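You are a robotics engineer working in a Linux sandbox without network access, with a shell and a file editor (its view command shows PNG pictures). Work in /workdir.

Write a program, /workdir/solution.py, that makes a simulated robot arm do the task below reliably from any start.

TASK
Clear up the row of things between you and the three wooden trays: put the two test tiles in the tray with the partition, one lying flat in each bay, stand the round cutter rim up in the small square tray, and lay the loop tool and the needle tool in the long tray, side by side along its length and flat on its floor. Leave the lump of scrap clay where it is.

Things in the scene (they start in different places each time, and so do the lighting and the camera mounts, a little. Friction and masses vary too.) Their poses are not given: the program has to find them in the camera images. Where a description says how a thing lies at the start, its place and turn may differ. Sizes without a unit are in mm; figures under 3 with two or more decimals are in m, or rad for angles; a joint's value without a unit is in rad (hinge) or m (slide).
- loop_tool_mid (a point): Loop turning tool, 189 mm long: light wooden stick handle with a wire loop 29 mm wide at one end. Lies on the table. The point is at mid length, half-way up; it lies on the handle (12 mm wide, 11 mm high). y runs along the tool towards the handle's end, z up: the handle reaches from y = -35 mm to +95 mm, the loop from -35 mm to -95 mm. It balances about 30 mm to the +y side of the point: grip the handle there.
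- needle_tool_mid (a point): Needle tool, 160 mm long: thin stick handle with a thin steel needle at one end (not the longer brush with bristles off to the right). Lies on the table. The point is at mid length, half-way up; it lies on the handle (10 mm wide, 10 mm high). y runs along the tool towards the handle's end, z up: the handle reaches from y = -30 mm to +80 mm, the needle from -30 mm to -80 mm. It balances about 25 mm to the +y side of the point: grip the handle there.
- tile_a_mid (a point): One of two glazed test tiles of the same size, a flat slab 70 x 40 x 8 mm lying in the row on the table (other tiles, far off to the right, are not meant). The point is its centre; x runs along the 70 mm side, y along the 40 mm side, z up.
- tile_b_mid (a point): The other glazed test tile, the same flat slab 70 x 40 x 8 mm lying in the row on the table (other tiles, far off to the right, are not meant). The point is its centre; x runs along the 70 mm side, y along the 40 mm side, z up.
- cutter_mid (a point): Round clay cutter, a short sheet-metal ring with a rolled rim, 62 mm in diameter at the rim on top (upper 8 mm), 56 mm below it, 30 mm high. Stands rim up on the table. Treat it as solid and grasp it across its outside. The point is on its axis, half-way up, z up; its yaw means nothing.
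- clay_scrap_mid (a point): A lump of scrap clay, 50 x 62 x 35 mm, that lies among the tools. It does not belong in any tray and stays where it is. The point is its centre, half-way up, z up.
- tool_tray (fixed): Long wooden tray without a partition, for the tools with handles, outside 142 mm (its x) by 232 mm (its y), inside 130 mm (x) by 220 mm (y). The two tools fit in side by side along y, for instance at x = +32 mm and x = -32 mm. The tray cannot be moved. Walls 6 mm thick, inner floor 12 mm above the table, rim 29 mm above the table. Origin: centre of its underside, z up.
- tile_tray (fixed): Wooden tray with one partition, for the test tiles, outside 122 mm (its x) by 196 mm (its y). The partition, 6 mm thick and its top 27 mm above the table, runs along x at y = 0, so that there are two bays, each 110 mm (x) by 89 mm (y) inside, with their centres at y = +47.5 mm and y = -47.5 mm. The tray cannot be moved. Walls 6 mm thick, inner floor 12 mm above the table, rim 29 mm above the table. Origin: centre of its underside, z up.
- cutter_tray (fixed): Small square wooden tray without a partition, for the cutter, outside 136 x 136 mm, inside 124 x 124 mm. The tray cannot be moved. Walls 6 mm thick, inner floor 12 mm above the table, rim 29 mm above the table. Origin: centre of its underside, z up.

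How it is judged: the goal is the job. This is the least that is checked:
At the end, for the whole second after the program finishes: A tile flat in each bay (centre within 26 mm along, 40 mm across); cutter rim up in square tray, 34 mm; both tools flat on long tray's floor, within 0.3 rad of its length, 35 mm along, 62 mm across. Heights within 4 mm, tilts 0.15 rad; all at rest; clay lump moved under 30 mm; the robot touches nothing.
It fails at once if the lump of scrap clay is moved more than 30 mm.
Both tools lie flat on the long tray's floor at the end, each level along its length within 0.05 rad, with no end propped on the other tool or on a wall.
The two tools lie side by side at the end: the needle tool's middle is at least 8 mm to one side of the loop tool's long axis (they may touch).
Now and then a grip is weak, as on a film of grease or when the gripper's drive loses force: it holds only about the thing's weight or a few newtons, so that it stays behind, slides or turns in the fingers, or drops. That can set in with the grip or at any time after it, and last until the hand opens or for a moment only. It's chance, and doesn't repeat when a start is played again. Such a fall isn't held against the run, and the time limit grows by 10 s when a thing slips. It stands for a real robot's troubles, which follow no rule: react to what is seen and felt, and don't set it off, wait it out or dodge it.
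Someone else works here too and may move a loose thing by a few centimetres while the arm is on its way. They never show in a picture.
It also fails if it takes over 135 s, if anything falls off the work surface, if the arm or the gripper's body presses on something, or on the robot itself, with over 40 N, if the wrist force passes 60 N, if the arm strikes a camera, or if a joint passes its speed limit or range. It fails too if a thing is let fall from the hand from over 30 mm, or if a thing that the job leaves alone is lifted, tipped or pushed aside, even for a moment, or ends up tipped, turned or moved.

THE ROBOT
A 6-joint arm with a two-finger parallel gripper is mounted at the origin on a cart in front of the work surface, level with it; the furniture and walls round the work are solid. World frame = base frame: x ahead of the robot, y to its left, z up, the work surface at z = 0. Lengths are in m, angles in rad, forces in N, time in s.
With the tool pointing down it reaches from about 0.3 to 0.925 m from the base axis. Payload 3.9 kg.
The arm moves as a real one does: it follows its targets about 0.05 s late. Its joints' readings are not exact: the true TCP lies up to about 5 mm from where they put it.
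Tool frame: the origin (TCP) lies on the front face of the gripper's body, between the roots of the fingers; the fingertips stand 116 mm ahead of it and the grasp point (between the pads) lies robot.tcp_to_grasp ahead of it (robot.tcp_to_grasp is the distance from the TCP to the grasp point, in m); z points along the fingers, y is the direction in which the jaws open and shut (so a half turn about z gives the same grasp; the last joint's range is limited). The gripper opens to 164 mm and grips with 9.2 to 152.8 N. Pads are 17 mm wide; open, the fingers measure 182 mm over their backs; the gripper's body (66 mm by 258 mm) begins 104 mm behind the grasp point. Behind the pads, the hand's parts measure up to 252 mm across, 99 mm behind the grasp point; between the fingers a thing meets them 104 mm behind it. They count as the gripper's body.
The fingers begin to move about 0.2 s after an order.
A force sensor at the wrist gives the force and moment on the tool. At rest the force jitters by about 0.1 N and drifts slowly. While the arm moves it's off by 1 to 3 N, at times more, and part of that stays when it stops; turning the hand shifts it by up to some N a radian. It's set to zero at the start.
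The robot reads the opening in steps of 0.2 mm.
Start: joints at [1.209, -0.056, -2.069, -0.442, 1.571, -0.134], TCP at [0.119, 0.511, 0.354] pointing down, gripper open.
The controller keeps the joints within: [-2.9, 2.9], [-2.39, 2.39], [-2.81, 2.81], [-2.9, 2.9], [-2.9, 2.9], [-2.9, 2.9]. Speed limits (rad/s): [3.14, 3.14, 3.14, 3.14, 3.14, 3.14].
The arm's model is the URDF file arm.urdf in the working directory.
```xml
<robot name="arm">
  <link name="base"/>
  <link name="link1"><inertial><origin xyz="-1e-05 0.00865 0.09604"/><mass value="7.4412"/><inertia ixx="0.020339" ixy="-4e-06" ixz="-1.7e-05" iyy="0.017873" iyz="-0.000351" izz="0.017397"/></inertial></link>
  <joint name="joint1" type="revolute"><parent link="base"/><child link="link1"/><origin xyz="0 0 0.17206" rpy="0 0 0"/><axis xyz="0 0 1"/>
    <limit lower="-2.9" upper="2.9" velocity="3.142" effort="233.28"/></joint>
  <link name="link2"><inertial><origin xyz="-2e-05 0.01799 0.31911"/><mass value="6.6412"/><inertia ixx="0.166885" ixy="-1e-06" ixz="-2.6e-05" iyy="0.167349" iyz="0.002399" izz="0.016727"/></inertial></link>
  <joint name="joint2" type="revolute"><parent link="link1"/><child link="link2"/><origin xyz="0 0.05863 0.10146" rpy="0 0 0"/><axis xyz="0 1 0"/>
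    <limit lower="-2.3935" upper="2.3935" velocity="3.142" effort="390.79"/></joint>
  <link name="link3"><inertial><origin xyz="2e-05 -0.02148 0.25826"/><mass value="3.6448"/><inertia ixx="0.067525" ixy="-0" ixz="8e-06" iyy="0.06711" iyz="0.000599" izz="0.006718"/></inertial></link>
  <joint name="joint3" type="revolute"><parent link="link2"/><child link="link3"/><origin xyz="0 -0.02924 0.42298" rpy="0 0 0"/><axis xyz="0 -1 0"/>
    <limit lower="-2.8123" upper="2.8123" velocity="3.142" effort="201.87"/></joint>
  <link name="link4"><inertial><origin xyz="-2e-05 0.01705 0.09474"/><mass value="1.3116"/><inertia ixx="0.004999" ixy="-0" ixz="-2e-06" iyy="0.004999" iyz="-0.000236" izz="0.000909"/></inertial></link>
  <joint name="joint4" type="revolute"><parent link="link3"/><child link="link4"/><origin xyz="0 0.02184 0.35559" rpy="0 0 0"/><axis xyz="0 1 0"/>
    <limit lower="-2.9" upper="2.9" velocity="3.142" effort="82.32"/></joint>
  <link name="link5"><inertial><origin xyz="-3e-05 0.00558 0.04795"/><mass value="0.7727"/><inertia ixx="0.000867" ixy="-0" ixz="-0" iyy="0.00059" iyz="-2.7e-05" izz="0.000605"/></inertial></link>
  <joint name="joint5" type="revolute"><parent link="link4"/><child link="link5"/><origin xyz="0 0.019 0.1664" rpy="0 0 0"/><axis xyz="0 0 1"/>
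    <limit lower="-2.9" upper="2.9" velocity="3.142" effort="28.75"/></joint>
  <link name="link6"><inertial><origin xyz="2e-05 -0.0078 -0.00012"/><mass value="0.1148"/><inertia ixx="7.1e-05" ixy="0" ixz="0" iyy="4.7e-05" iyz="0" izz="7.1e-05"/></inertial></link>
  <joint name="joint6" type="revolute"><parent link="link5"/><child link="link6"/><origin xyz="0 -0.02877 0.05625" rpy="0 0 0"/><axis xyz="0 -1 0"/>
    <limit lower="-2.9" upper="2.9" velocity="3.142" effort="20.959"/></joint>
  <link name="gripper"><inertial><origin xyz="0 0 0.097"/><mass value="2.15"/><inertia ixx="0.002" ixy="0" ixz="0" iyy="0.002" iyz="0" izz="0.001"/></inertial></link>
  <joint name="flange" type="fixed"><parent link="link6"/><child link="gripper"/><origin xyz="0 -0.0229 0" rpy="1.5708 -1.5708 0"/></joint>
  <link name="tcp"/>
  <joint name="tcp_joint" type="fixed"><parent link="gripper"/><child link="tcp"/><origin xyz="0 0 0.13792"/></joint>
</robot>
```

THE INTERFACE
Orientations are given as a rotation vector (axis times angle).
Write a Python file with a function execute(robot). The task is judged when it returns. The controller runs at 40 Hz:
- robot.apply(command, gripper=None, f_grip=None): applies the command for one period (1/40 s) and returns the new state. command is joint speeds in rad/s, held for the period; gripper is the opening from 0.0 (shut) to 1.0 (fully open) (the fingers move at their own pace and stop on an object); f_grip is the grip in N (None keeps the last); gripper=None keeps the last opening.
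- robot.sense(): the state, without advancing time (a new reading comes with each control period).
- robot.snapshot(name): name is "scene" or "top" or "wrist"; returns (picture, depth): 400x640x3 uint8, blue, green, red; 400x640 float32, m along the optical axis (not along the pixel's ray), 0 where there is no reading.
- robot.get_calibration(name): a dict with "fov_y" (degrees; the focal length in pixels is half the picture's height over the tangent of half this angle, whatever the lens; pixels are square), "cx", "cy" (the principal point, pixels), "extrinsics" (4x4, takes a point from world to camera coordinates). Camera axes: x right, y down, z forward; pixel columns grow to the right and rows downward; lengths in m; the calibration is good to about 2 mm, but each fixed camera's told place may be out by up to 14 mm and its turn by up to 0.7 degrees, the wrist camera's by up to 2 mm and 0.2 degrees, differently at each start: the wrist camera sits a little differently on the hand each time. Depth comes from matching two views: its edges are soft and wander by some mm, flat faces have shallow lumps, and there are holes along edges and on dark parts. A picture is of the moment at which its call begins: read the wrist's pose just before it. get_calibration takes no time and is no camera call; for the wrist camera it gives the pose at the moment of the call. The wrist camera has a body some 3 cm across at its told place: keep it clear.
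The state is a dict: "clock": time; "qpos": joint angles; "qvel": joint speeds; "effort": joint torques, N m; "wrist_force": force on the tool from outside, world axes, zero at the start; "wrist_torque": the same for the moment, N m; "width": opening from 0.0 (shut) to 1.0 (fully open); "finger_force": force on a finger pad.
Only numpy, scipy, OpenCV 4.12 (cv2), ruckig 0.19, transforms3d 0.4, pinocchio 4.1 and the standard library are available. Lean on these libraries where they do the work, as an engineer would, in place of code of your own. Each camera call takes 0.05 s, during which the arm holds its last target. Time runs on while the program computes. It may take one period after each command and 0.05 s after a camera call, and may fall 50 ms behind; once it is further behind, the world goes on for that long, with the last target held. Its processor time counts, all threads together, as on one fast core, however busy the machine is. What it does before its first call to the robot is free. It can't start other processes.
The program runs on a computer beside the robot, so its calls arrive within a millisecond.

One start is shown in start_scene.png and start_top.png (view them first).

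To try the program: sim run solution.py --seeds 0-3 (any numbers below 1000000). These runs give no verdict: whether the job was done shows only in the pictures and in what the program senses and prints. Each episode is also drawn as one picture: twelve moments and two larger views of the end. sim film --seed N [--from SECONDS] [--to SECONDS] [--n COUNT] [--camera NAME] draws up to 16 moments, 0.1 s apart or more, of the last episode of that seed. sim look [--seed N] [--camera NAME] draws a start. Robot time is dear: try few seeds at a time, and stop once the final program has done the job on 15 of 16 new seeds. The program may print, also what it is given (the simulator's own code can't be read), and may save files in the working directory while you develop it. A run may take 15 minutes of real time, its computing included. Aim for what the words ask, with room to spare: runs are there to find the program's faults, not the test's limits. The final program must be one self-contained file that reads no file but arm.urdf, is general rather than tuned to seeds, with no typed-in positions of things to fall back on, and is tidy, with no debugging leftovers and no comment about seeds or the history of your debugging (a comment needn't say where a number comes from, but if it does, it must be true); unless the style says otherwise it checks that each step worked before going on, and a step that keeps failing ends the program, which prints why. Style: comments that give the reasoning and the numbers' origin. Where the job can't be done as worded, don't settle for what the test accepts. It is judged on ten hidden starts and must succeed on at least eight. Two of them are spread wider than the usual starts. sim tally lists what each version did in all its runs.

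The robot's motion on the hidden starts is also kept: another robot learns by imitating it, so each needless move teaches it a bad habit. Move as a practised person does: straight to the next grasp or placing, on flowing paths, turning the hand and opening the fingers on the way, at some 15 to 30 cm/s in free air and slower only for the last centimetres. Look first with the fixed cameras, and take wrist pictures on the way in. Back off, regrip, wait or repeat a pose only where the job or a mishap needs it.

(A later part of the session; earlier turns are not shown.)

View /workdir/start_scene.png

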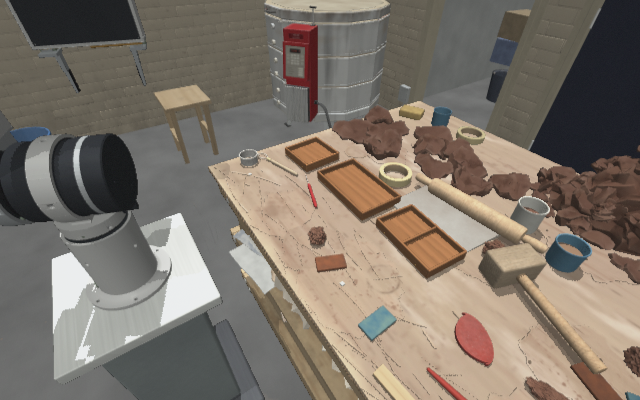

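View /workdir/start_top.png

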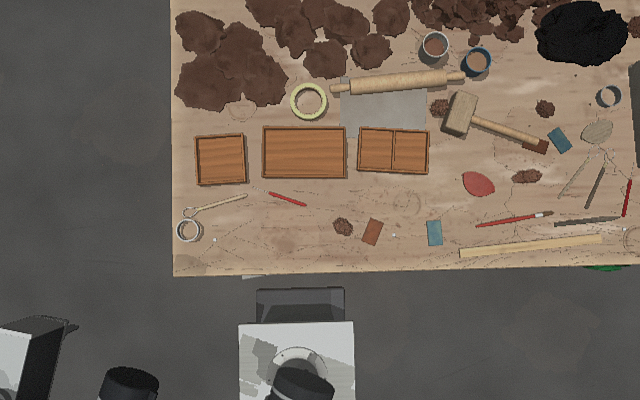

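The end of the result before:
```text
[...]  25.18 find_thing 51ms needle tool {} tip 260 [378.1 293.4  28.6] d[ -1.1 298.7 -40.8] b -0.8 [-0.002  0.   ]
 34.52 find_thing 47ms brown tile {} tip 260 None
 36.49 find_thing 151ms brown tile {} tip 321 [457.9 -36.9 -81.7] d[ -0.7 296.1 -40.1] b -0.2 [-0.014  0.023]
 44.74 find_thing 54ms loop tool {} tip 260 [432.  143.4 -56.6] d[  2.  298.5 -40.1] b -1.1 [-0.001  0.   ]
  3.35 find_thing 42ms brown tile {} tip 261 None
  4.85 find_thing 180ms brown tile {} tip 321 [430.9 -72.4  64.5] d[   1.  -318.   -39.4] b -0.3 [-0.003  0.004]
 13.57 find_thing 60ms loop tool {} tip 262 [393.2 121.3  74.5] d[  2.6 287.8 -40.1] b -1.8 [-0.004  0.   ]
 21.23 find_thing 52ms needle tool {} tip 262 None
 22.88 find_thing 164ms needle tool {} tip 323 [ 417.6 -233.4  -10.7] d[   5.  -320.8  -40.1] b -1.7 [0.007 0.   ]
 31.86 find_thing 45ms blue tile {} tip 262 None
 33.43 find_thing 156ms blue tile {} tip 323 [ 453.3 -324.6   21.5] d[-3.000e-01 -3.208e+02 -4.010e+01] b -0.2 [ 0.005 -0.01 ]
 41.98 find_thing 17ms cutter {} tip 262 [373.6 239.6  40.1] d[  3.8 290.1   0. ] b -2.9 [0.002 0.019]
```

```bash
cd /workdir && wc -l solution.py && cat solution.py | sed -n 1,560p
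```

```bash
cd /workdir && cat solution.py | sed -n 560,1200p
```

```text
1128 solution.py
"""Clear the row of pottery things into the three trays.

The top camera gives a first map, good to 2 or 3 cm.  Wrist pictures taken on the way
in make each grasp and placing good to a few millimetres; as that camera rides on
the hand, the error of the joint readings drops out.  A picture on the way out checks
the result, and whatever slipped or lies wrong is found and picked up again.

Units are m, rad, N and s.  A pose on the table is (x, y, yaw).  The hand always points
down: its yaw is that of the tool's x axis, its z that of the fingertips.
"""
from dataclasses import dataclass

import cv2
import numpy as np
import pinocchio as pin
from ruckig import InputParameter, OutputParameter, Ruckig, Synchronization

cv2.setNumThreads(1)            # processor time counts for all threads together

# ---- From the task description ----
DT = 1 / 40
TIME_LIMIT = 135.0
TIP = 0.116                     # TCP to fingertips
STROKE = 0.164                  # full opening
FINGER_DELAY = 0.2
PAD, FINGER = 0.017, 0.009      # a finger's width and thickness
WALL, FLOOR, RIM = 0.006, 0.012, 0.029
BAY_OFFSET, LANE_OFFSET = 0.0475, 0.032

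# ---- Choices ----
# Where the middles of the row's things and of the trays are looked for.  It reaches
# past the table's near and left edges, and ends short of the look-alikes on the right.
ZONE = np.array([[0.22, -0.50], [0.78, 0.46]])
LOOK_Z = 0.12                   # from here the wrist camera sees some 7 cm behind the fingers
CARRY_Z = 0.066                 # a load's underside: 24 mm over the tallest thing, the cutter in its tray
CLEAR_Z = 0.052                 # empty fingers may still move sideways at this height
SPEED, LIFT_SPEED, SINK_SPEED = 0.28, 0.22, 0.17    # within the 15 to 30 cm/s asked for
TURN_SPEED = 1.7                # leaves joint 6 room to make up for joint 1 as well
WRIST_RANGE = 2.7               # joint 6 is planned to stay 0.2 rad inside its limit
# 16 N is ample for things this light, and lets them slide in the fingers before the wrist
# force gets large.  Under the least grip there is, they also pivot easily.
GRIP, LIGHT_GRIP = 16.0, 9.2
TOUCH = 5.0                     # above the force sensor's 1 to 3 N of error in motion
TIP_GAP = 0.0018                # under the fingertips; closing while they scrape raises large forces
GAP = 0.009                     # beside a thing, per finger: three times the wrist camera's 3 mm error
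ATTEMPTS = 6                    # per thing


class Mishap(Exception):
    """A step did not work, and may be tried again."""


class GiveUp(Exception):
    """The job cannot be finished."""


# ======================================================================== geometry

def wrap(angle, period=2 * np.pi):
    return (angle + period / 2) % period - period / 2


def rotation(yaw):
    c, s = np.cos(yaw), np.sin(yaw)
    return np.array([[c, -s], [s, c]])


def to_world(pose, local):
    return np.asarray(local) @ rotation(pose[2]).T + pose[:2]


def to_local(pose, xy):
    return (np.asarray(xy) - pose[:2]) @ rotation(pose[2])


def hand_pose(tcp):
    """The fingertips' pose over the table and their z, from the TCP's 4x4 frame."""
    tip = tcp[:3, 3] + TIP * tcp[:3, 2]
    return np.r_[tip[:2], np.arctan2(tcp[1, 0], tcp[0, 0])], tip[2]


def in_zone(xy):
    return np.all((xy > ZONE[0]) & (xy < ZONE[1]), axis=-1)


def ramp(value, zero, one):
    """A soft threshold: 0 at `zero`, 1 at `one`."""
    return np.clip((value - zero) / (one - zero), 0, 1)


def box(u, v, length, width, cell):
    """How much of the cell at (u, v) a centred rectangle covers."""
    return (ramp(length / 2 - abs(u), -cell / 2, cell / 2)
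            * ramp(width / 2 - abs(v), -cell / 2, cell / 2))


@dataclass(eq=False)
class Tray:
    name: str
    length: float               # outside, along the tray's x
    width: float                # outside, along the tray's y
    partition: bool = False
    pose: np.ndarray = None
    seen_close: bool = False    # the pose comes from the wrist camera
    symmetry = np.pi

    def template(self, u, v, cell):
        """The wall tops, and the lower strips on either side of them."""
        def walls(extra):
            ring = (box(u, v, self.length + 2 * extra, self.width + 2 * extra, cell)
                    - box(u, v, self.length - 2 * (WALL + extra),
                          self.width - 2 * (WALL + extra), cell))
            if self.partition:
                ring = np.maximum(ring, box(u, v, self.length, WALL + 2 * extra, cell))
            return ring
        tops = walls(0.0)
        return tops, walls(0.008) - tops

    def outline(self, u, v, cell):
        """The whole tray, and a narrow strip round it: trays may almost touch."""
        body = box(u, v, self.length, self.width, cell)
        return body, box(u, v, self.length + 0.014, self.width + 0.014, cell) - body

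    def wall_points(self):
        """Points (x, y, height) on the wall tops."""
        local = Grid([-self.length / 2, -self.width / 2], [self.length / 2, self.width / 2], 0.002).centres()
        xy = to_world(self.pose, local[self.template(local[..., 0], local[..., 1], 0.002)[0] > 0.4])
        return np.c_[xy, np.full(len(xy), RIM)]

    def covers(self, xy, margin=0.0):
        half = np.array([self.length, self.width]) / 2 + margin
        return np.all(abs(to_local(self.pose, xy)) < half, axis=-1)


@dataclass(eq=False)
class Thing:
    """A loose thing.  For a tool, sizes and pose are those of its handle, and `wire` is
    the length that sticks out beyond one end."""
    name: str
    kind: str                   # "tile", "tool" or "cutter"
    colour: str
    length: float
    width: float
    height: float
    tray: Tray
    wire: float = 0.0
    ferrule: bool = False       # a brass sleeve ends the handle on the wire's side
    balance: float = 0.0        # from the handle's middle, away from the wire
    pose: np.ndarray = None
    seen_close: bool = False
    bottom: float = 0.0         # of its middle, above the table
    slope: tuple = (0.0, 0.0)   # of its top, along and across
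    wire_vote: float = 0.0      # above 0: the wire points along the pose's yaw
    placed: bool = False
    lost: bool = False
    hemmed_in: bool = False
    attempts: int = 0

    @property
    def symmetry(self):
        return 0.0 if self.kind == "cutter" else np.pi

    def template(self, u, v, cell):
        """What is seen of it from above, and the free strip around that."""
        if self.kind == "cutter":
            off_rim = abs(np.hypot(u, v) - (self.width / 2 - 0.002))
            rim = ramp(off_rim, 0.0025 + cell / 2, 0.0025 - cell / 2)
            return rim, ramp(off_rim, 0.011 + cell / 2, 0.011 - cell / 2) - rim
        body = box(u, v, self.length, self.width, cell)
        return body, box(u, v, self.length + 0.02, self.width + 0.014, cell) - body

    @property
    def wire_side(self):
        return 1 if self.wire_vote >= 0 else -1

    @property
    def middle(self):
        """The middle of the whole thing, wire included."""
        return to_world(self.pose, [self.wire_side * self.wire / 2, 0])


def make_job():
    tools = Tray("long tray", 0.142, 0.232)
    tiles = Tray("tile tray", 0.122, 0.196, partition=True)
    square = Tray("square tray", 0.136, 0.136)
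    return [tools, tiles, square], [
        Thing("blue tile", "tile", "blue", 0.070, 0.040, 0.008, tiles),
        Thing("brown tile", "tile", "terracotta", 0.070, 0.040, 0.008, tiles),
        Thing("cutter", "cutter", "pale", 0.062, 0.062, 0.030, square),
        Thing("needle tool", "tool", "red", 0.110, 0.010, 0.010, tools, wire=0.050),
        # In the pictures a 17 mm ferrule looks like more of the loop tool's 130 mm handle.
        Thing("loop tool", "tool", "pale", 0.147, 0.012, 0.011, tools, wire=0.042,
              ferrule=True, balance=0.0085)]


# ====================================================================== perception

def colour_match(colour, rg, gb):
    """0 to 1, from log(R/G) and log(G/B) less the table's, which shade hardly changes.

    Read off sample pictures: needle handle (1.2, -0.2), blue tile (-0.45, -0.2), brown tile
    (0.33, 0.2), trays (0.25, 0.38), clay (0.2, 0.07), loop handle (-0.03, 0.03), its ferrule
    (-0.03, 0.17), cutter (-0.13, -0.13).  Sheen pulls a colour towards the cutter's grey,
    the glazed tiles' by about half the way at worst, so their limits are wide."""
    if colour == "red":
        return ramp(rg - gb, 0.45, 0.75)
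    if colour == "blue":
        return ramp(rg, -0.14, -0.26)
    if colour == "terracotta":
        return ramp(rg, 0.04, 0.14) * ramp(rg - gb, 0.0, 0.06) * ramp(rg - gb, 0.45, 0.3)
    if colour == "wood":
        return ramp(gb, 0.08, 0.18) * ramp(rg - gb, 0.16, 0.06)
    return ramp(abs(rg + 0.08), 0.25, 0.19) * ramp(gb, 0.36, 0.28)


class Grid:
    """Square cells on the table; an array on it is indexed [y, x]."""

    def __init__(self, low, high, cell):
        self.low, self.cell = np.asarray(low, float), cell
        self.nx, self.ny = np.ceil((np.asarray(high) - low) / cell).astype(int) + 1

    def centres(self):
        return self.low + self.cell * np.dstack(np.meshgrid(np.arange(self.nx), np.arange(self.ny)))


def peak_offset(before, at, after):
    """Where the parabola through three samples peaks, in steps from the middle one."""
    bend = before - 2 * at + after
    return float(np.clip(0.5 * (before - after) / bend, -0.5, 0.5)) if bend < 0 else 0.0


def template_radius(shape):
    return np.hypot(shape.length, shape.width) / 2 + 0.012


def fit_template(shape, grid, cues, angles, allowed, surround):
    """Slide templates of the shape over maps of evidence (1 for, -1 against, 0 unseen).

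    `cues` holds pairs (template, map), `allowed` marks the cells that may hold the middle,
    and `surround` weighs the strip round the shape against the shape itself.  Returns the
    best pose and its score, 1 for a perfect match."""
    n = int(template_radius(shape) / grid.cell)
    x, y = np.meshgrid(*[np.arange(-n, n + 1, dtype=np.float32) * np.float32(grid.cell)] * 2)
    cues = [(template, np.pad(evidence.astype(np.float32), n + 1)) for template, evidence in cues]

    def attempt(angle, col, row, cols, rows):
        c, s = float(np.cos(angle)), float(np.sin(angle))
        scores = 0
        for template, evidence in cues:
            inside, around = template(c * x + s * y, c * y - s * x, grid.cell)
            kernel = inside / inside.sum() - surround * around / around.sum()
            part = evidence[row:row + rows + 2 * n + 2, col:col + cols + 2 * n + 2]
            scores = scores + cv2.matchTemplate(part, kernel.astype(np.float32), cv2.TM_CCORR)
        mask = allowed[row:row + rows, col:col + cols]
        _, score, _, (i, j) = cv2.minMaxLoc(scores[1:-1, 1:-1], mask)
        shift = peak_offset(*scores[j + 1, i:i + 3]), peak_offset(*scores[j:j + 3, i + 1])
        return score, angle, np.array([col + i, row + j]), shift

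    allowed = allowed.astype(np.uint8)
    if not allowed.any():
        return None, 0.0
    window = cv2.boundingRect(allowed)
    best = max((attempt(angle, *window) for angle in angles), key=lambda fit: fit[0])
    # Halve the angle step three times, staying next to the best place so far.
    for step in (angles[1] - angles[0]) / np.array([2, 4, 8]) if len(angles) > 1 else ():
        corner = np.maximum(best[2] - 2, 0)
        tries = [attempt(best[1] + turn, *corner, 5, 5) for turn in (-step, step)]
        best = max([best] + tries, key=lambda fit: fit[0])
    score, angle, cell, shift = best
    return np.r_[grid.low + grid.cell * (cell + shift), angle], score / (1 + surround) / len(cues)


def angles_round(shape, yaw, span):
    """Template angles within `span` of `yaw`; at 0.1 rad a step a handle still overlaps."""
    count = int(np.ceil(min(span, shape.symmetry / 2) / 0.1))
    return yaw + 0.1 * np.arange(-count, count + 1)


class Picture:
    """A snapshot as points in the world, with heights and colours taken against the table's."""

    def __init__(self, image, depth, calibration, table_band):
        self.focal = image.shape[0] / 2 / np.tan(np.radians(calibration["fov_y"]) / 2)
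        self.centre = np.array([calibration["cx"], calibration["cy"]])
        self.extrinsics = np.asarray(calibration["extrinsics"])
        depth = cv2.medianBlur(depth, 3)            # fills the one-pixel holes
        self.valid = depth > 0
        self.clear = np.ones(depth.shape, bool)     # not hidden by the hand
        rays = [((np.arange(n) - c) / self.focal).astype(np.float32)
                for n, c in zip(depth.shape[::-1], self.centre)]
        self.points = cv2.transform(cv2.merge([depth * rays[0], depth * rays[1][:, None], depth]),
                                    np.linalg.inv(self.extrinsics)[:3])
        self.x, self.y, z = cv2.split(self.points)
        self.logs = cv2.split(cv2.LUT(image, np.log(np.arange(256, dtype=np.float32) + 2)))
        blue, green, red = self.logs

        sample = np.s_[::5, ::5]
        near = (self.valid[sample] & (abs(z[sample]) < table_band)
                & (red[sample] - blue[sample] < 0.65))      # the trays' floors are more orange
        if near.sum() < 100:
            raise Mishap("the table is not in view")
        on_table = self._fit_table(self.points[sample][near].astype(float))
        a, b, c = map(float, self.table)
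        self.height = z - (a * self.x + b * self.y + c)
        self.rg, self.gb = (ratio - np.median(ratio[sample][near][on_table])
                            for ratio in (red - green, green - blue))

    def _fit_table(self, points):
        """Fit the table's plane and return which points lie on it.

        Things only add height, so first comes the plane that has a tenth of the points
        below it (quantile regression), then a plain fit to the points next to that."""
        design, z = np.c_[points[:, :2], np.ones(len(points))], points[:, 2]
        residual = z - np.percentile(z, 10)
        for _ in range(15):
            weighted = design.T * np.where(residual > 0, 0.1, 0.9) / np.maximum(abs(residual), 2e-4)
            residual = z - design @ np.linalg.solve(weighted @ design, weighted @ z)
        scatter = max(-np.median(residual[residual <= 0]), 0.0002)
        keep = (residual > -4 * scatter) & (residual < 6 * scatter)
        # Things rest 1.3 mm above the bare wood: the tiles and the trays' floors measure so.
        self.table = np.linalg.lstsq(design[keep], z[keep] + 0.0013, rcond=None)[0]
        return keep

    def table_z(self, xy):
        return np.asarray(xy) @ self.table[:2] + self.table[2]

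    def sample(self, layer, xy, height):
        """The layer's values where the points `xy` (n, m, 2), at that height, show."""
        world = np.dstack([xy, self.table_z(xy) + height]).astype(np.float32)
        camera = cv2.transform(world, self.extrinsics[:3])
        pixels = camera[..., :2] / camera[..., 2:] * self.focal + self.centre
        return cv2.remap(layer.astype(np.float32), pixels.astype(np.float32), None, cv2.INTER_LINEAR)

    def wire_vote(self, thing, pose, bottom, slope):
        """-1 to 1: above 0 if the tool's wire is at the handle's forward end.

        One end in view is enough: if it is bare, that speaks for the other."""
        def strip(layer, start, stop, half_width):
            """The layer across the tool's axis, at each mm along it that is not hidden."""
            local = np.dstack(np.meshgrid(np.linspace(start, stop, int(abs(stop - start) / 0.001)),
                                          np.linspace(-half_width, half_width, 9)))
            where = to_world(pose, local), bottom + thing.height / 2 + slope[0] * local[..., 0]
            return self.sample(layer, *where)[:, self.sample(self.clear, *where).min(axis=0) > 0.99]

        half, vote = thing.length / 2, 0.0
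        if thing.ferrule:       # in the pictures the brass is 0.07 to 0.15 greener than the wood
            green = self.gb - self.rg
            wood = strip(green, -0.05, 0.05, 0.002)
            for end in (1, -1):
                tip = strip(green, end * (half - 0.014), end * (half - 0.004), 0.002)
                if tip.shape[1] > 4 and wood.size:
                    vote += end * (ramp(np.median(tip) - np.median(wood), 0.015, 0.065) - 0.5)
        else:                   # the needle shows as a line brighter or greyer than its surroundings
            blue, _, red = self.logs
            line = np.maximum(*(cv2.morphologyEx(layer, cv2.MORPH_TOPHAT, np.ones((5, 5), np.uint8))
                                for layer in (0.7 * blue, blue - red)))
            for end in (1, -1):
                hits = strip(line, end * (half + 0.005), end * (half + 0.04), 0.004).max(axis=0) > 0.13
                vote += end * (hits - 0.5).sum() / 35
        return vote


def survey(picture, trays, things):
    """Give every tray and thing a first pose from the top camera.

    From there the depth is lumpy by several mm: that shows the tray walls and the
    cutter, while the flat things have to be told by colour."""
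    grid = Grid(ZONE[0] - 0.09, ZONE[1] + 0.09, 0.003)
    xy = grid.centres()
    free = in_zone(xy)
    uncovered = np.ones(free.shape, bool)
    height = np.where(picture.valid, picture.height, 0)
    rg, gb = (cv2.GaussianBlur(layer, (0, 0), 0.6) for layer in (picture.rg, picture.gb))

    def locate(shape, cues, level):
        cues = [(template, 2 * picture.sample(layer, xy, level) * uncovered - 1)
                for template, layer in cues]
        shape.pose, score = fit_template(shape, grid, cues, angles_round(shape, 0.0, np.pi / 2),
                                         free, surround=1.0)
        return score

    wood = colour_match("wood", rg, gb) * ramp(height, 0.0, 0.006)
    walls = wood * ramp(height, 0.012, 0.022)
    for tray in trays:          # largest first, so that a small one is not fitted into a large one
        if locate(tray, [(tray.outline, wood), (tray.template, walls)], RIM) < 0.3:
            raise GiveUp(f"the top camera does not show the {tray.name}")
        free &= ~tray.covers(xy, 0.003)
        uncovered &= ~tray.covers(xy)

    free &= xy[..., 0] < max(tray.pose[0] for tray in trays)    # the row is this side of the trays
    for thing in things:
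        layer = colour_match(thing.colour, rg, gb) * (height > -0.02)   # not the floor
        if thing.kind == "cutter":      # greyer than the table, and raised
            layer = layer * ramp(rg + gb, -0.03, -0.15) * ramp(height, 0.002, 0.010)
        elif thing.colour == "pale":
            # The loop's handle is the table's colour but for a trace more green.  Taking
            # that against the median of 11 pixels (30 mm) leaves only narrow things.
            green = np.clip(128 + 500 * (gb - rg), 0, 255).astype(np.uint8)
            layer = layer * ramp((green - cv2.medianBlur(green, 11).astype(float)) / 500, 0.0, 0.06)
        elif thing.colour == "terracotta":
            layer = layer * ramp(height, 0.018, 0.011)      # the clay lump is brown too, but taller
        thing.lost = locate(thing, [(thing.template, layer)], thing.height) < 0.15
        if thing.ferrule:       # the needle is too thin for this camera
            thing.wire_vote = picture.wire_vote(thing, thing.pose, 0.0, (0.0, 0.0))


class WristView(Picture):
    """A wrist picture.  Its depth is good to about 1 mm, so it shows all things in relief."""
    CELL = 0.002

    def __init__(self, image, depth, calibration, tcp, held_width=None):
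        super().__init__(image, depth, calibration, table_band=0.013)
        self.hand, tip_z = hand_pose(tcp)
        self.tip_height = tip_z - self.table_z(self.hand[:2])
        # Blank out the hand, and the pixels round it where its depth smears into the table's.
        x, y, z = cv2.split(cv2.transform(self.points, np.linalg.inv(tcp)[:3]))
        hand = self.valid & (z < TIP + 0.004)
        if held_width is not None:      # keep what is between and beyond the pads
            hand &= (z < 0.07) | ((abs(x) < PAD / 2 + 0.004) & (abs(y) > held_width / 2 - 0.002))
        self.clear = cv2.dilate(hand.astype(np.uint8), np.ones((9, 9), np.uint8)) == 0
        jump = cv2.morphologyEx(z, cv2.MORPH_GRADIENT, np.ones((3, 3), np.uint8))
        self.valid &= self.clear & (jump < 0.045)

    def patch(self, centre, reach, usable=True):
        """A grid round `centre`, the pixels in it, and a function that averages them by cell."""
        grid = Grid(centre - reach, centre + reach, self.CELL)
        cx, cy = map(float, centre)
        pixels = np.flatnonzero(self.valid & usable & (self.height > -0.01)
                                & (abs(self.x - cx) < reach) & (abs(self.y - cy) < reach))
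        col, row = (np.rint((layer.take(pixels) - low) / grid.cell).astype(int)
                    for layer, low in zip((self.x, self.y), grid.low))
        cells = row * grid.nx + col
        count = np.maximum(np.bincount(cells, minlength=grid.nx * grid.ny), 1)

        def average(values):
            return (np.bincount(cells, values, len(count)) / count).reshape(grid.ny, grid.nx)
        return grid, pixels, average

    def _fit(self, shape, grid, cues, near, radius, span):
        """The shape's best pose, the share of it that is seen, and how right that part looks."""
        xy = grid.centres()
        allowed = (np.linalg.norm(xy - near[:2], axis=-1) < radius) & in_zone(xy)
        # With little weight on the surround, a shape that is half hidden is pinned by its seen end.
        pose, _ = fit_template(shape, grid, cues, angles_round(shape, near[2], span), allowed, 0.5)
        if pose is None:
            return None, 0.0, 0.0
        template, evidence = cues[0]
        inside, around = template(*to_local(pose, xy).transpose(2, 0, 1), grid.cell)
        seen = inside[evidence != 0].sum() / inside.sum()
        right = inside[evidence > 0].sum() / inside.sum() - around[evidence > 0].sum() / around.sum()
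        return pose, seen, right / max(seen, 1e-6)

    def find_tray(self, tray, radius):
        """The tray's pose, or None if too little of it is seen."""
        low = self.height < RIM + 0.008             # leaves out what the hand carries
        grid, pixels, average = self.patch(tray.pose[:2], radius + template_radius(tray), low)
        height = self.height.take(pixels)
        wood = colour_match("wood", self.rg.take(pixels), self.gb.take(pixels))
        # The walls place it sharply; its floor tells its own walls from a neighbour's.
        cues = [(tray.template, average(2 * wood * ramp(height, FLOOR + 0.005, RIM - 0.005) - 1)),
                (tray.outline, average(2 * wood * ramp(height, 0.004, 0.008) - 1))]
        pose, seen, right = self._fit(tray, grid, cues, tray.pose, radius, 0.1)
        return pose if seen > 0.25 and right > 0.4 else None

    def find_thing(self, thing, near, radius, span, held=False):
        """(pose, bottom, slope) of the thing within `radius` and `span` of `near`, or None."""
        grid, pixels, average = self.patch(near[:2], radius + template_radius(thing))
        x, y, height, rg, gb = (layer.take(pixels) for layer in
                                (self.x, self.y, self.height, self.rg, self.gb))
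        level = 0.02 if held else 0.4 * thing.height
        match = ramp(height, level - 0.0015, level + 0.0015) * colour_match(thing.colour, rg, gb)
        evidence = average(2 * match - 1).astype(np.float32)
        if thing.kind != "tile":    # handles and rims are narrow: rule out patches 18 mm wide or more
            disc = cv2.getStructuringElement(cv2.MORPH_ELLIPSE, (9, 9))
            wide = cv2.morphologyEx(evidence, cv2.MORPH_OPEN, disc)
            evidence[cv2.dilate(wide, None) > 0] = -1
        if held and thing.wire:     # and, up in the air, a wire that looks like more of the handle
            evidence = np.minimum(evidence, cv2.morphologyEx(
                np.sign(evidence), cv2.MORPH_OPEN, cv2.getStructuringElement(cv2.MORPH_CROSS, (3, 3))))
        pose, seen, right = self._fit(thing, grid, [(thing.template, evidence)], near, radius, span)
        # In sample pictures the thin rim rated 0.5 to 0.6 and the rest 0.7 or more, and of a
        # handle in the fingers only a quarter showed.
        if seen < (0.15 if held else 0.3) or right < (0.33 if thing.kind == "cutter" else 0.55):
            return None
        good = match > 0.5
        points = np.c_[to_local(pose, np.c_[x[good], y[good]]), height[good]]
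        bottom, slope = self._attitude(thing, points)
        if thing.kind == "tile":    # the clay lump has a tile's colour and nearly its size, but is not flat
            u, v, height = points[box(*points.T[:2], thing.length, thing.width, self.CELL) > 0].T
            if np.median(abs(bottom + thing.height + slope[0] * u + slope[1] * v - height)) > 0.0012:
                return None
        return (pose, bottom, slope) if bottom > -0.004 else None

    @staticmethod
    def _attitude(thing, points):
        """The height of the thing's underside at its middle, and the slopes of its top."""
        u, v, height = points.T
        if thing.kind == "cutter":      # the rim's crest in each of 12 sectors
            on = abs(np.hypot(u, v) - thing.width / 2) < 0.007
            part = np.floor(np.arctan2(v, u) * 6 / np.pi)
        elif thing.kind == "tool":      # the handle's crest every 12 mm, short of its tapered ends
            on = (abs(u) < thing.length / 2 - 0.010) & (abs(v) < thing.width / 2)
            part = np.floor(u / 0.012)
        else:                           # the face in 12 mm patches, short of its soft edges
            on = (abs(u) < thing.length / 2 - 0.005) & (abs(v) < thing.width / 2 - 0.005)
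            part = np.floor(u / 0.012) * 10 + np.floor(v / 0.012)
        crest = []
        for label in np.unique(part[on]):
            group = points[on & (part == label)]
            if len(group) >= 12:
                level = np.percentile(group[:, 2], 50 if thing.kind == "tile" else 85)
                crest.append([*group[:, :2].mean(axis=0), level])
        if len(crest) < 3:
            return np.median(height) - thing.height, (0.0, 0.0)
        u, v, height = np.transpose(crest)
        design = np.c_[np.ones(len(u)), u, v * (thing.kind != "tool")]
        while True:                     # drop the worst sample while any is over 3 mm out
            top, along, across = fit = np.linalg.lstsq(design, height, rcond=None)[0]
            error = abs(height - design @ fit)
            if error.max() < 0.003 or len(height) <= 4:
                break
            design, height = (np.delete(a, error.argmax(), axis=0) for a in (design, height))
        if thing.kind == "cutter":
            top += 0.002                # soft depth flattens the thin rim by about this much
        return top - thing.height, (along, across)

    def obstacles(self, centre, reach):
        """Points (x, y, height) round `centre`, one for each cell that stands above the table."""
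        grid, pixels, average = self.patch(centre, reach)
        height = average(self.height.take(pixels))
        raised = height > 0.002
        return np.c_[grid.centres()[raised], height[raised]]


# ========================================================================== motion

class Axes:
    """A jerk-limited reference for some coordinates, which can be re-aimed at any time."""

    def __init__(self, position, acceleration, jerk):
        n = len(position)
        self.generator, self.input, self.output = Ruckig(n, DT), InputParameter(n), OutputParameter(n)
        self.input.max_acceleration, self.input.max_jerk = acceleration, jerk
        self.input.synchronization = Synchronization.Phase      # a straight line from rest
        self.halt(position)

    def halt(self, position):
        self.input.current_position = self.input.target_position = list(position)
        self.input.current_velocity = self.input.current_acceleration = [0.0] * len(position)
        self.aim(position, [1.0] * len(position))
        self.time_left = 0.0

    @property
    def position(self):
        return np.array(self.input.current_position)

    @property
    def velocity(self):
        return np.array(self.input.current_velocity)
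```

```text
        return np.array(self.input.current_velocity)

    @property
    def target(self):
        return np.array(self.input.target_position)

    def aim(self, target, speed):
        self.input.target_position, self.input.max_velocity = list(target), list(speed)
        self.time_left = np.inf         # known after the next step

    def step(self):
        self.generator.update(self.input, self.output)
        self.output.pass_to_input(self.input)
        self.time_left = max(self.output.trajectory.duration - self.output.time, 0.0)


class Arm:
    """Moves the hand.  Travel over the table and height have a reference each, so that
    rising, crossing and sinking overlap into one arc."""

    def __init__(self, robot):
        self.robot = robot
        self.model = pin.buildModelFromUrdf("arm.urdf")
        self.data = self.model.createData()
        self.frame = self.model.getFrameId("tcp")
        self.state = robot.sense()
        self.q = np.array(self.state["qpos"], float)    # the controller's target
        pose, z = hand_pose(self.tcp(self.q))
        # Gentle enough that the 2.15 kg hand's inertia puts no more than about 2 N on the sensor.
        self.travel = Axes(pose, [0.9, 0.9, 5.0], [6.0, 6.0, 30.0])
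        self.lift = Axes([z], [1.0], [8.0])
        self.table_z = 0.0      # where the joint readings put the table under the hand
        self.tip_error = None   # the wrist camera's error in that, once the table has been felt
        self.goal_height, self.climb_speed, self.sinking, self.overrun = z, LIFT_SPEED, False, 0.0
        self.opening, self.grip = STROKE, GRIP
        self.forces = []        # upward force on the hand, one reading a period
        self.free_force = 0.0   # the sensor's reading in free air
        self.jolted_until = 0.0
        self.watch = None       # called after every period; may raise a Mishap

    def tcp(self, q):
        pin.framesForwardKinematics(self.model, self.data, q)
        return self.data.oMf[self.frame].homogeneous.copy()

    def _joints_for(self, pose, z):
        c, s = np.cos(pose[2]), np.sin(pose[2])
        down = np.array([[c, s, 0], [s, -c, 0], [0, 0, -1]])
        q = self.q.copy()
        for _ in range(3):      # Newton steps; the last target is a close start
            tcp = self.tcp(q)
            error = np.r_[np.r_[pose[:2], z + TIP] - tcp[:3, 3], pin.log3(down @ tcp[:3, :3].T)]
            jacobian = pin.computeFrameJacobian(self.model, self.data, q, self.frame,
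                                                pin.LOCAL_WORLD_ALIGNED)
            q += jacobian.T @ np.linalg.solve(jacobian @ jacobian.T + 1e-6 * np.eye(6), error)
        return q

    @property
    def pose(self):
        return self.travel.position

    @property
    def height(self):
        return self.lift.position[0] - self.table_z

    @property
    def width(self):
        return self.state["width"] * STROKE

    def turn_cost(self, xy, yaw):
        """How far the hand must turn to have this yaw at `xy`; infinite if joint 6 cannot."""
        # The URDF's links put the wrist 70 mm to one side of the plane that joint 1 turns.
        shoulder = np.arctan2(xy[1], xy[0]) - np.arcsin(0.07 / np.hypot(*xy))
        wrist = abs(shoulder - yaw)
        return abs(yaw - self.pose[2]) + 0.1 * wrist if wrist < WRIST_RANGE else np.inf

    def go(self, pose):
        way = abs(pose[:2] - self.pose[:2])
        speed = SPEED * max(way.max() / max(np.hypot(*way), 1e-9), 0.7)     # the limit is per axis
        self.travel.aim(pose, [speed, speed, TURN_SPEED])

    def level(self, height, speed=LIFT_SPEED):
        self.goal_height, self.climb_speed, self.sinking = height, speed, False

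    def sink(self, height, overrun=0.0):
        """Go down, slowing to a creep at `height`, and stop `overrun` below that.

        The arm is stiff (force traces show some 40 N/mm), so it must meet the table at about 1 cm/s."""
        self.goal_height, self.overrun, self.sinking = height, overrun, True

    def _steer_height(self):
        goal, stop = self.goal_height, self.goal_height - self.overrun
        if not self.sinking:
            self.lift.aim([goal + self.table_z], [self.climb_speed])
            return
        # Stay above the things until lined up, or about to be.
        off = abs(self.travel.target - self.pose) @ [1, 1, 0.05]
        if self.travel.time_left > 0.25 and off > 0.006:
            goal = stop = max(goal, min(CLEAR_Z, self.height))
        # Aiming only part of the way ahead draws the braking out, and can never overshoot.
        # The least lead, 0.4 mm, gives a creep of about 8 mm/s.
        lead = 0.0004 + 0.42 * max(self.height - goal, 0.0)
        self.lift.aim([max(self.height - lead, stop) + self.table_z], [SINK_SPEED])

    def step(self):
        self._steer_height()
        self.travel.step()
        self.lift.step()
        command = (self._joints_for(self.pose, self.lift.position[0]) - self.q) / DT
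        command /= max(1.0, abs(command).max() / 2.8)       # the joints' limit is 3.14 rad/s
        self.q += command * DT
        self.state = self.robot.apply(command, gripper=self.opening / STROKE, f_grip=self.grip)
        self.forces.append(self.state["wrist_force"][2])
        if self.watch:
            self.watch()

    def until(self, done, timeout=8.0):
        for _ in range(int(timeout / DT)):
            self.step()
            if done():
                return
        raise Mishap("a move did not finish")

    def settle(self):
        self.until(lambda: self.travel.time_left == 0 and self.lift.time_left == 0)

    @property
    def pressing(self):
        return self.forces[-1] - self.free_force > TOUCH and self.state["clock"] > self.jolted_until

    def ease_off(self, gap):
        """Stop `gap` above where the hand is; the reference had run on ahead of the arm."""
        z = hand_pose(self.tcp(self.state["qpos"]))[1]
        self.lift.halt([z + 0.0003])
        self.level(z + gap - self.table_z)
        return z - self.table_z

    def touch_down(self, height, overrun=0.0, almost=lambda: None):
        """Sink until the hand is down or meets something.  Returns the height of the touch, if any.

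        `almost` is called in the last 1.5 mm, which take about as long as the fingers' delay."""
        self.sink(height, overrun)
        self.free_force = np.median(self.forces[-16:])

        def down():
            left = self.height - (height - overrun)
            if left < 0.0015:
                almost()
            return self.pressing or left < 0.0002
        self.until(down)
        return self.ease_off(0.0003) if self.pressing else None

    def wait_for_fingers(self):
        """Until they have shut as far as they can; gives way if they scrape on something."""
        widths = [self.width]

        def shut():
            widths.append(self.width)
            if self.pressing and self.lift.time_left == 0:
                self.ease_off(0.001)
            moved = widths[0] - widths[-1] > 0.003 or len(widths) * DT > 2 * FINGER_DELAY
            return moved and len(widths) > 3 and abs(widths[-1] - widths[-3]) < 0.0003
        self.until(shut)

    def look(self, holding=False):
        state = self.robot.sense()
        calibration = self.robot.get_calibration("wrist")
        image, depth = self.robot.snapshot("wrist")
        view = WristView(image, depth, calibration, self.tcp(state["qpos"]),
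                         self.width if holding else None)
        self.jolted_until = state["clock"] + 0.22   # the halt for the picture shakes the force sensor
        self.table_z = view.table_z(view.hand[:2]) + (self.tip_error or 0.0)
        return view


# ========================================================================= the job

@dataclass
class Grasp:
    along: float        # from the thing's pose, along its yaw
    turn: float         # the hand's yaw less the thing's
    span: float         # of the thing between the fingers
    gap: float          # left between each finger and the thing on the way down
    tip: float = 0.0    # the fingertips' height

    def hand(self, thing):
        return np.r_[to_world(thing.pose, [self.along, 0]), thing.pose[2] + self.turn]


class Job:
    def __init__(self, robot):
        self.trays, self.things = make_job()
        self.arm = Arm(robot)
        calibration = robot.get_calibration("top")
        survey(Picture(*robot.snapshot("top"), calibration, table_band=0.03), self.trays, self.things)

    def run(self):
        arm = self.arm
        while todo := [thing for thing in self.things if not thing.placed]:
            # What has gone astray is dealt with at once, as it may lie in the way; then the
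            # nearest.  What is hemmed in waits, since its neighbour may be next to go.
            thing = min(todo, key=lambda t: (t.hemmed_in, t.attempts == 0, t.lost,
                                             np.linalg.norm(t.pose[:2] - arm.pose[:2])))
            if arm.state["clock"] > TIME_LIMIT - 8:     # a thing takes 6 or 7 s
                raise GiveUp(f"no time is left for the {thing.name}")
            thing.attempts += 1
            try:
                if thing.lost:
                    self.search(thing)
                if not thing.placed:
                    self.put_away(thing, self.pick(thing))
            except Mishap as mishap:
                print(f"{arm.state['clock']:.1f} s, {thing.name}: {mishap}")
                self.back_off()
                if thing.attempts >= ATTEMPTS:
                    raise GiveUp(f"{ATTEMPTS} attempts at the {thing.name} failed; the last: {mishap}")
        arm.settle()

    def back_off(self):
        """After a mishap: stop, and rise clear of the things with the hand empty."""
        arm = self.arm
        arm.watch = None
        arm.go(arm.pose + 0.2 * arm.travel.velocity)    # about the way it takes to brake
        if arm.lift.velocity[0] < 0:
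            arm.ease_off(0.0)   # at once: shutting fingers must not come down on what they dropped
        arm.level(max(arm.height, LOOK_Z))
        if arm.opening == 0:
            arm.wait_for_fingers()
            if arm.width > 0.004 and arm.state["finger_force"] > 0.3:
                # It is caught again, askew: lay it down rather than let it fall.
                arm.touch_down(FLOOR + 0.01)
                self.let_go(arm.width + 0.011)
                arm.level(LOOK_Z)
        arm.until(lambda: arm.height > CLEAR_Z)

    # ---- keeping the map up to date ----

    def move_on_map(self, shape, pose):
        """Take over a pose from the wrist camera.  The top camera's error is much the same
        everywhere, so what only it has seen shifts along with a tray or with the very first find."""
        everything = self.trays + self.things
        if not shape.seen_close and (shape in self.trays or not any(s.seen_close for s in everything)):
            shift = np.r_[pose[:2] - shape.pose[:2], 0]
            for other in everything:
                if not other.seen_close:
                    other.pose = other.pose + shift
        shape.pose, shape.seen_close = pose, True

    def refind_tray(self, view, tray):
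        # The top camera's 14 mm and 0.7 degrees make 30 mm, and a moved first find adds to that.
        pose = view.find_tray(tray, 0.02 if any(t.seen_close for t in self.trays) else 0.05)
        if pose is not None:
            self.move_on_map(tray, pose)
        return pose is not None

    def refind(self, view, thing, radius, span):
        found = view.find_thing(thing, thing.pose, radius, span)
        if found is None:
            return False
        pose, thing.bottom, thing.slope = found
        if thing.wire:
            if abs(pose[2] - thing.pose[2]) > 1.0:      # the ends can no longer be matched up
                thing.wire_vote = 0.0
            thing.wire_vote += view.wire_vote(thing, *found)
        self.move_on_map(thing, pose)
        thing.lost = False
        return True

    def search(self, thing):
        """Look for a thing from ever higher up: first where it was last, then over the whole row."""
        arm = self.arm
        thing.wire_vote = 0.0
        arm.opening = thing.width + 2 * GAP
        spot = thing.pose[:2] - rotation(arm.pose[2]) @ [0.04, 0]   # the hand hides what is behind it
        here = np.r_[np.clip(spot, ZONE[0] + 0.1, ZONE[1] - 0.1), arm.pose[2]]
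        overview = np.r_[ZONE[0, 0] + 0.2, 0.0, 0.0]    # sees 14 cm back and 29 cm ahead
        for pose, height, radius in ((here, 0.14, 0.15), (here, 0.26, 0.3), (overview, 0.32, 0.9)):
            if np.isfinite(arm.turn_cost(pose[:2], pose[2])):
                arm.go(pose)
            arm.level(height)
            arm.settle()
            view = arm.look()
            if self.refind(view, thing, radius, np.pi / 2):
                self.review(view, thing)
                return
        raise Mishap("it is nowhere to be seen")

    def review(self, view, thing):
        """Judge a thing just seen, and again those that it may have knocked."""
        for other in self.things:
            if other.placed and other.tray.covers(thing.pose[:2], 0.05):
                if self.refind(view, other, 0.03, 0.3):
                    other.placed = self.lies_right(other)
        if thing.tray.covers(thing.pose[:2], 0.03) and not thing.tray.seen_close:
            self.refind_tray(view, thing.tray)
        thing.placed = self.lies_right(thing)

    # ---- where things belong ----

    @staticmethod
    def side(tray, thing):
        """Which bay or lane of the tray the thing is in, as -1 or 1."""
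        x, y = to_local(tray.pose, thing.pose[:2])
        return np.sign(y if tray.partition else x)

    def free_sides(self, thing):
        taken = [self.side(thing.tray, other) for other in self.things
                 if other is not thing and other.tray is thing.tray and other.placed]
        return [side for side in (-1, 1) if side not in taken]

    def lies_right(self, thing):
        """Flat on its tray's floor, in a place of its own?  The limits keep within those
        of the task; the slopes' are a few times their scatter in the pictures."""
        tray = thing.tray
        x, y = to_local(tray.pose, thing.middle)
        level = np.hypot(*thing.slope) < {"tile": 0.08, "cutter": 0.15, "tool": 0.035}[thing.kind]
        if not (level and abs(thing.bottom - FLOOR) < 0.004):
            return False
        if thing.kind == "cutter":
            return np.hypot(x, y) < 0.028
        if self.side(tray, thing) not in self.free_sides(thing):
            return False
        if thing.kind == "tile":
            return tray.covers(thing.pose[:2], -0.02)   # flat on the floor, it can only be in a bay
        skew = abs(wrap(thing.pose[2] - tray.pose[2] - np.pi / 2, np.pi))
        room = abs(x) - skew * (thing.length + thing.wire) / 2     # from the tray's middle line
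        return skew < 0.15 and abs(y) < 0.02 and room > 0.012 and abs(x) < 0.062

    @staticmethod
    def placing_pose(thing, in_hand, side, turn):
        """The hand's pose that centres the thing, held at the pose `in_hand`, in its bay, lane
        or tray.  `turn` is the hand's yaw less the tray's."""
        spot = {"tile": [0, side * BAY_OFFSET], "tool": [side * LANE_OFFSET, 0], "cutter": [0, 0]}
        middle = to_world(in_hand, [thing.wire_side * thing.wire / 2, 0])
        yaw = thing.tray.pose[2] + turn
        return np.r_[to_world(thing.tray.pose, spot[thing.kind]) - rotation(yaw) @ middle, yaw]

    def choose_place(self, thing, in_hand):
        """The free side and the turn that take the least moving."""
        arm, tray = self.arm, thing.tray
        if thing.kind == "cutter":
            turns = arm.pose[2] - tray.pose[2] + np.arange(-1.5, 1.51, 0.25)
        else:                   # a tile along its bay, a tool along the tray, either way round
            square = wrap((np.pi / 2 if thing.kind == "tool" else 0) - in_hand[2], np.pi)
            turns = square + np.pi * np.arange(-2, 3)

        def effort(choice):
            pose = self.placing_pose(thing, in_hand, *choice)
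            littered = any(other is not thing and tray.covers(other.pose[:2])
                           and self.side(tray, other) == choice[0] for other in self.things)
            return (arm.turn_cost(pose[:2], pose[2]) + np.linalg.norm(pose[:2] - arm.pose[:2])
                    + 10 * littered)
        return min(((side, turn) for side in self.free_sides(thing) for turn in turns), key=effort)

    # ---- picking ----

    @staticmethod
    def underside(thing, along):
        """The height of the thing's underside, `along` it from its middle."""
        bottom = max(thing.bottom + thing.slope[0] * along, 0.0)
        # A thing that lies on the table or a tray's floor is there more exactly than it is seen.
        return next((level for level in (0.0, FLOOR) if abs(bottom - level) < 0.003), bottom)

    def choose_grasp(self, thing, view=None):
        """The grasp nearest the balance, with the least turning, that has room for the fingers."""
        arm = self.arm
        if thing.kind == "cutter":
            first = arm.travel.target[2] - thing.pose[2]
            options = [(0.0, first + turn, thing.width, 0.0) for turn in np.arange(-1.6, 1.61, 0.2)]
        else:
            first = np.pi * np.round((arm.pose[2] - thing.pose[2]) / np.pi)
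            turns = first + np.pi * np.arange(-1, 2)
            balance = -thing.wire_side * thing.balance
            places = np.r_[balance, np.linspace(-1, 1, 10) * (thing.length / 2 - 0.006)]
            options = [(along, turn, thing.width, 40 * abs(along - balance))
                       for along in places for turn in turns]
            if thing.kind == "tile":    # end to end is second best: less room in the bay
                options += [(0.0, turn + np.pi / 2, thing.length, 2.5) for turn in turns]
        points = np.empty((0, 3)) if view is None else view.obstacles(thing.pose[:2], 0.09)
        u, v = to_local(thing.pose, points[:, :2]).T
        own = (np.hypot(u, v) < thing.width / 2 + 0.004 if thing.kind == "cutter" else
               (abs(u) < thing.length / 2 + 0.003) & (abs(v) < thing.width / 2 + 0.003))
        # The fingers may hide a wall that is right under them, so add those that are known.
        points = np.vstack([points[~own]] + [tray.wall_points() for tray in self.trays
                                             if tray.seen_close and tray.covers(thing.pose[:2], 0.06)])
        is_wall = np.arange(len(points)) >= (~own).sum()

        def rate(along, turn, span, handicap, gap):
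            """The cost, in radians of turning: a mm less depth is worth 1, as is the narrow gap."""
            grasp = Grasp(along, turn, span, gap)
            hand = grasp.hand(thing)
            # If the thing leans, one finger has to reach further down: better across the slope.
            lean = max(abs(thing.slope @ rotation(turn)[:, 1]) - 0.06, 0.0)
            # As deep as is safe on a flat thing; on the cutter, with the rim up on the 24 mm pads.
            deepest = (max(self.underside(thing, along) - lean * span / 2, 0.0)
                       + (0.010 if thing.kind == "cutter" else TIP_GAP))
            # What is under the fingers or between them, with 3 mm to spare.
            x, y = abs(to_local(hand, points[:, :2])).T
            in_way = (x < PAD / 2 + 0.003) & (y < span / 2 + gap + FINGER + 0.003)
            crowding = ramp(points[in_way, 2] - deepest, 0.001, 0.008).sum()
            # The fingers stop above anything solid.  That is neither a wire, which looks 3 mm
            # high, nor the thing's own blurred edge.
            limit = np.where(is_wall | (y > span / 2 + gap - 0.001), deepest,
                             deepest + thing.height + lean * span)
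            solid = points[in_way & (points[:, 2] > limit + 0.004), 2]
            grasp.tip = np.sort(solid)[-3] + 0.003 if len(solid) >= 3 else deepest
            return (arm.turn_cost(hand[:2], hand[2]) + handicap + 10 * lean + 0.1 * crowding
                    + 1000 * (grasp.tip - deepest) + 200 * (GAP - gap)), grasp
        return min((rate(*option, gap) for option in options for gap in (GAP, 0.004)),
                   key=lambda rated: rated[0])[1]

    def pick(self, thing):
        """Swoop down on the thing and close the fingers on it.  Returns the grasp."""
        arm = self.arm

        def head_for(grasp):
            arm.go(grasp.hand(thing))
            arm.opening = grasp.span + 2 * grasp.gap

        head_for(self.choose_grasp(thing))
        arm.step()
        # From high up, lose the height evenly along the way.
        pace = (arm.height - LOOK_Z) / max(arm.travel.time_left - 0.3, 0.3)
        arm.level(LOOK_Z, np.clip(pace, 0.05, LIFT_SPEED) if pace > 0 else LIFT_SPEED)
        arm.until(lambda: arm.travel.time_left < 0.3 and abs(arm.height - LOOK_Z) < 0.02)
        arm.sink(CLEAR_Z)
        arm.until(lambda: arm.travel.time_left < 0.12)  # any sooner, and the colours are blurred
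        view, grasp = arm.look(), None
        if self.refind(view, thing, 0.07, 0.5):
            arm.step()          # keeps the arm fed between two computations
            grasp = self.choose_grasp(thing, view)
            head_for(grasp)
            arm.sink(max(grasp.tip, 0.02))

        # A last look from just above: it is sharper, and someone may have moved the thing meanwhile.
        arm.until(lambda: arm.height < CLEAR_Z + 0.02 and arm.travel.time_left < 0.25)
        view, before = arm.look(), thing.pose
        if not (self.refind(view, thing, 0.05, 0.3) or self.refind(view, thing, 0.1, np.pi / 2)):
            thing.lost = True
            raise Mishap("it is not where it was")
        arm.step()
        if grasp is None or abs(thing.pose - before) @ [1, 1, 0.05] > 0.012:
            grasp = self.choose_grasp(thing, view)
        if grasp.tip > thing.bottom + thing.height + np.hypot(*thing.slope) * thing.length / 2 - 0.002:
            thing.hemmed_in = True
            raise Mishap("there is no room for the fingers")
        head_for(grasp)

        if abs(arm.width - arm.opening) > 0.01:     # a change of grasp: let the fingers catch up
            arm.sink(max(CLEAR_Z, grasp.tip))
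            arm.until(lambda: abs(arm.width - arm.opening) < 0.01)
        self.close_on(thing, grasp)
        return grasp

    def close_on(self, thing, grasp):
        """The last of the descent, and the grip."""
        arm, tip = self.arm, grasp.tip

        def close():
            arm.opening, arm.grip = 0.0, GRIP
        if arm.tip_error is None and tip == TIP_GAP:
            # The camera's place on the hand is known to 2 mm only, too coarse for things 8 mm
            # thick.  So the first time, the fingertips go on until they just feel the table.
            touch = arm.touch_down(0.0025, overrun=0.0055)
            if touch is not None and touch < 0.004:
                arm.tip_error = touch
                arm.table_z += touch
                touch = None
            arm.level(tip)
        else:
            touch = arm.touch_down(tip, almost=close)
        if touch is not None:
            if touch > tip + 0.003:
                arm.opening = arm.width
                raise Mishap("a finger landed on something")
            arm.level(touch + TIP_GAP)
        close()
        arm.wait_for_fingers()
        width = arm.width
        if abs(width - grasp.span) > max(0.004, grasp.span / 8):    # the cutter is 56 mm below its rim
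            self.let_go(grasp.span + 2 * grasp.gap)
            raise Mishap(f"the fingers closed to {width * 1000:.0f} mm, not on it")

    # ---- placing ----

    def let_go(self, opening):
        arm = self.arm
        held = arm.width
        arm.watch, arm.opening = None, max(opening, held + 0.008)
        arm.until(lambda: arm.width > held + 0.004)

    def put_away(self, thing, grasp):
        """Carry the thing to its place, set it down, and check it on the way out."""
        arm = self.arm
        in_hand = np.r_[to_local(grasp.hand(thing), thing.pose[:2]), -grasp.turn]
        start, held = arm.height, arm.width
        # How far below the fingertips the underside will be when it lies flat.
        depth = max(start - self.underside(thing, grasp.along), TIP_GAP)

        def still_held():
            if arm.width < held - max(0.0025, held / 14):   # more than a thing settling in the pads
                thing.lost = True
                raise Mishap("it slipped out of the fingers")
            if arm.height > start + 0.01:   # so that it is looked for where it fell
                now = hand_pose(arm.tcp(arm.state["qpos"]))[0]
                thing.pose = np.r_[to_world(now, in_hand[:2]), arm.pose[2] + in_hand[2]]
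        arm.watch = still_held
        arm.level(CARRY_Z + depth)
        arm.until(lambda: arm.height > min(start + 0.025, CLEAR_Z))

        side, turn = self.choose_place(thing, in_hand)
        arm.go(self.placing_pose(thing, in_hand, side, turn))
        # Start down while still braking, to round the corner; look once the speed is low.
        arm.until(lambda: arm.travel.time_left < 0.42 and arm.height > CARRY_Z - 0.005)
        arm.sink(FLOOR + depth)
        arm.until(lambda: arm.travel.time_left < 0.22)
        view = self.look_at_tray(thing.tray)
        if thing.kind != "cutter":          # it hangs from its rim, and its tray has room to spare
            self.check_hold(view, thing, in_hand)
        arm.go(self.placing_pose(thing, in_hand, side, turn))
        arm.touch_down(FLOOR + depth)
        self.let_go(held + 0.011)           # no wider, with the walls so near

        arm.level(LOOK_Z)
        arm.until(lambda: arm.height > 0.08)    # from here the hand hides little of the tray
        view = arm.look()
        if not self.refind(view, thing, 0.03, 0.3):
            thing.lost = True
            raise Mishap("it is not where it was set down")
        arm.step()
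        self.review(view, thing)
        if not thing.placed:
            raise Mishap("it does not lie right in the tray")

    def look_at_tray(self, tray):
        """Measure the tray under the loaded hand; from higher up if too much of it is hidden."""
        arm = self.arm
        view = arm.look(holding=True)
        if not self.refind_tray(view, tray) and not tray.seen_close:
            arm.level(LOOK_Z)
            arm.go(np.r_[to_world(arm.pose, [-0.04, 0]), arm.pose[2]])
            arm.settle()
            view = arm.look(holding=True)
            if not self.refind_tray(view, tray):
                raise GiveUp(f"the {tray.name} is not where the top camera showed it")
        arm.step()
        return view

    def check_hold(self, view, thing, in_hand):
        """Allow for a thing that has slid along the pads or tipped between them."""
        expected = np.r_[to_world(view.hand, in_hand[:2]), view.hand[2] + in_hand[2]]
        # Look only 1 cm either way, so that even a misreading leaves it inside the tray's walls.
        found = view.find_thing(thing, expected, 0.01, 0.0, held=True)
        if found is None:       # the fingers still feel it, and it is checked once it is down
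            return
        pose, _, slope = found
        in_hand[0] = to_local(view.hand, pose[:2])[0]
        if thing.wire:
            thing.wire_vote += view.wire_vote(thing, *found)
        if np.hypot(*slope) > 0.08:
            self.arm.grip = LIGHT_GRIP      # so that the floor can turn it flat again


def execute(robot):
    try:
        Job(robot).run()
    except (GiveUp, Mishap) as reason:
        print(f"Stopped: {reason}")
    else:
        print("All five things are in their trays.")
```

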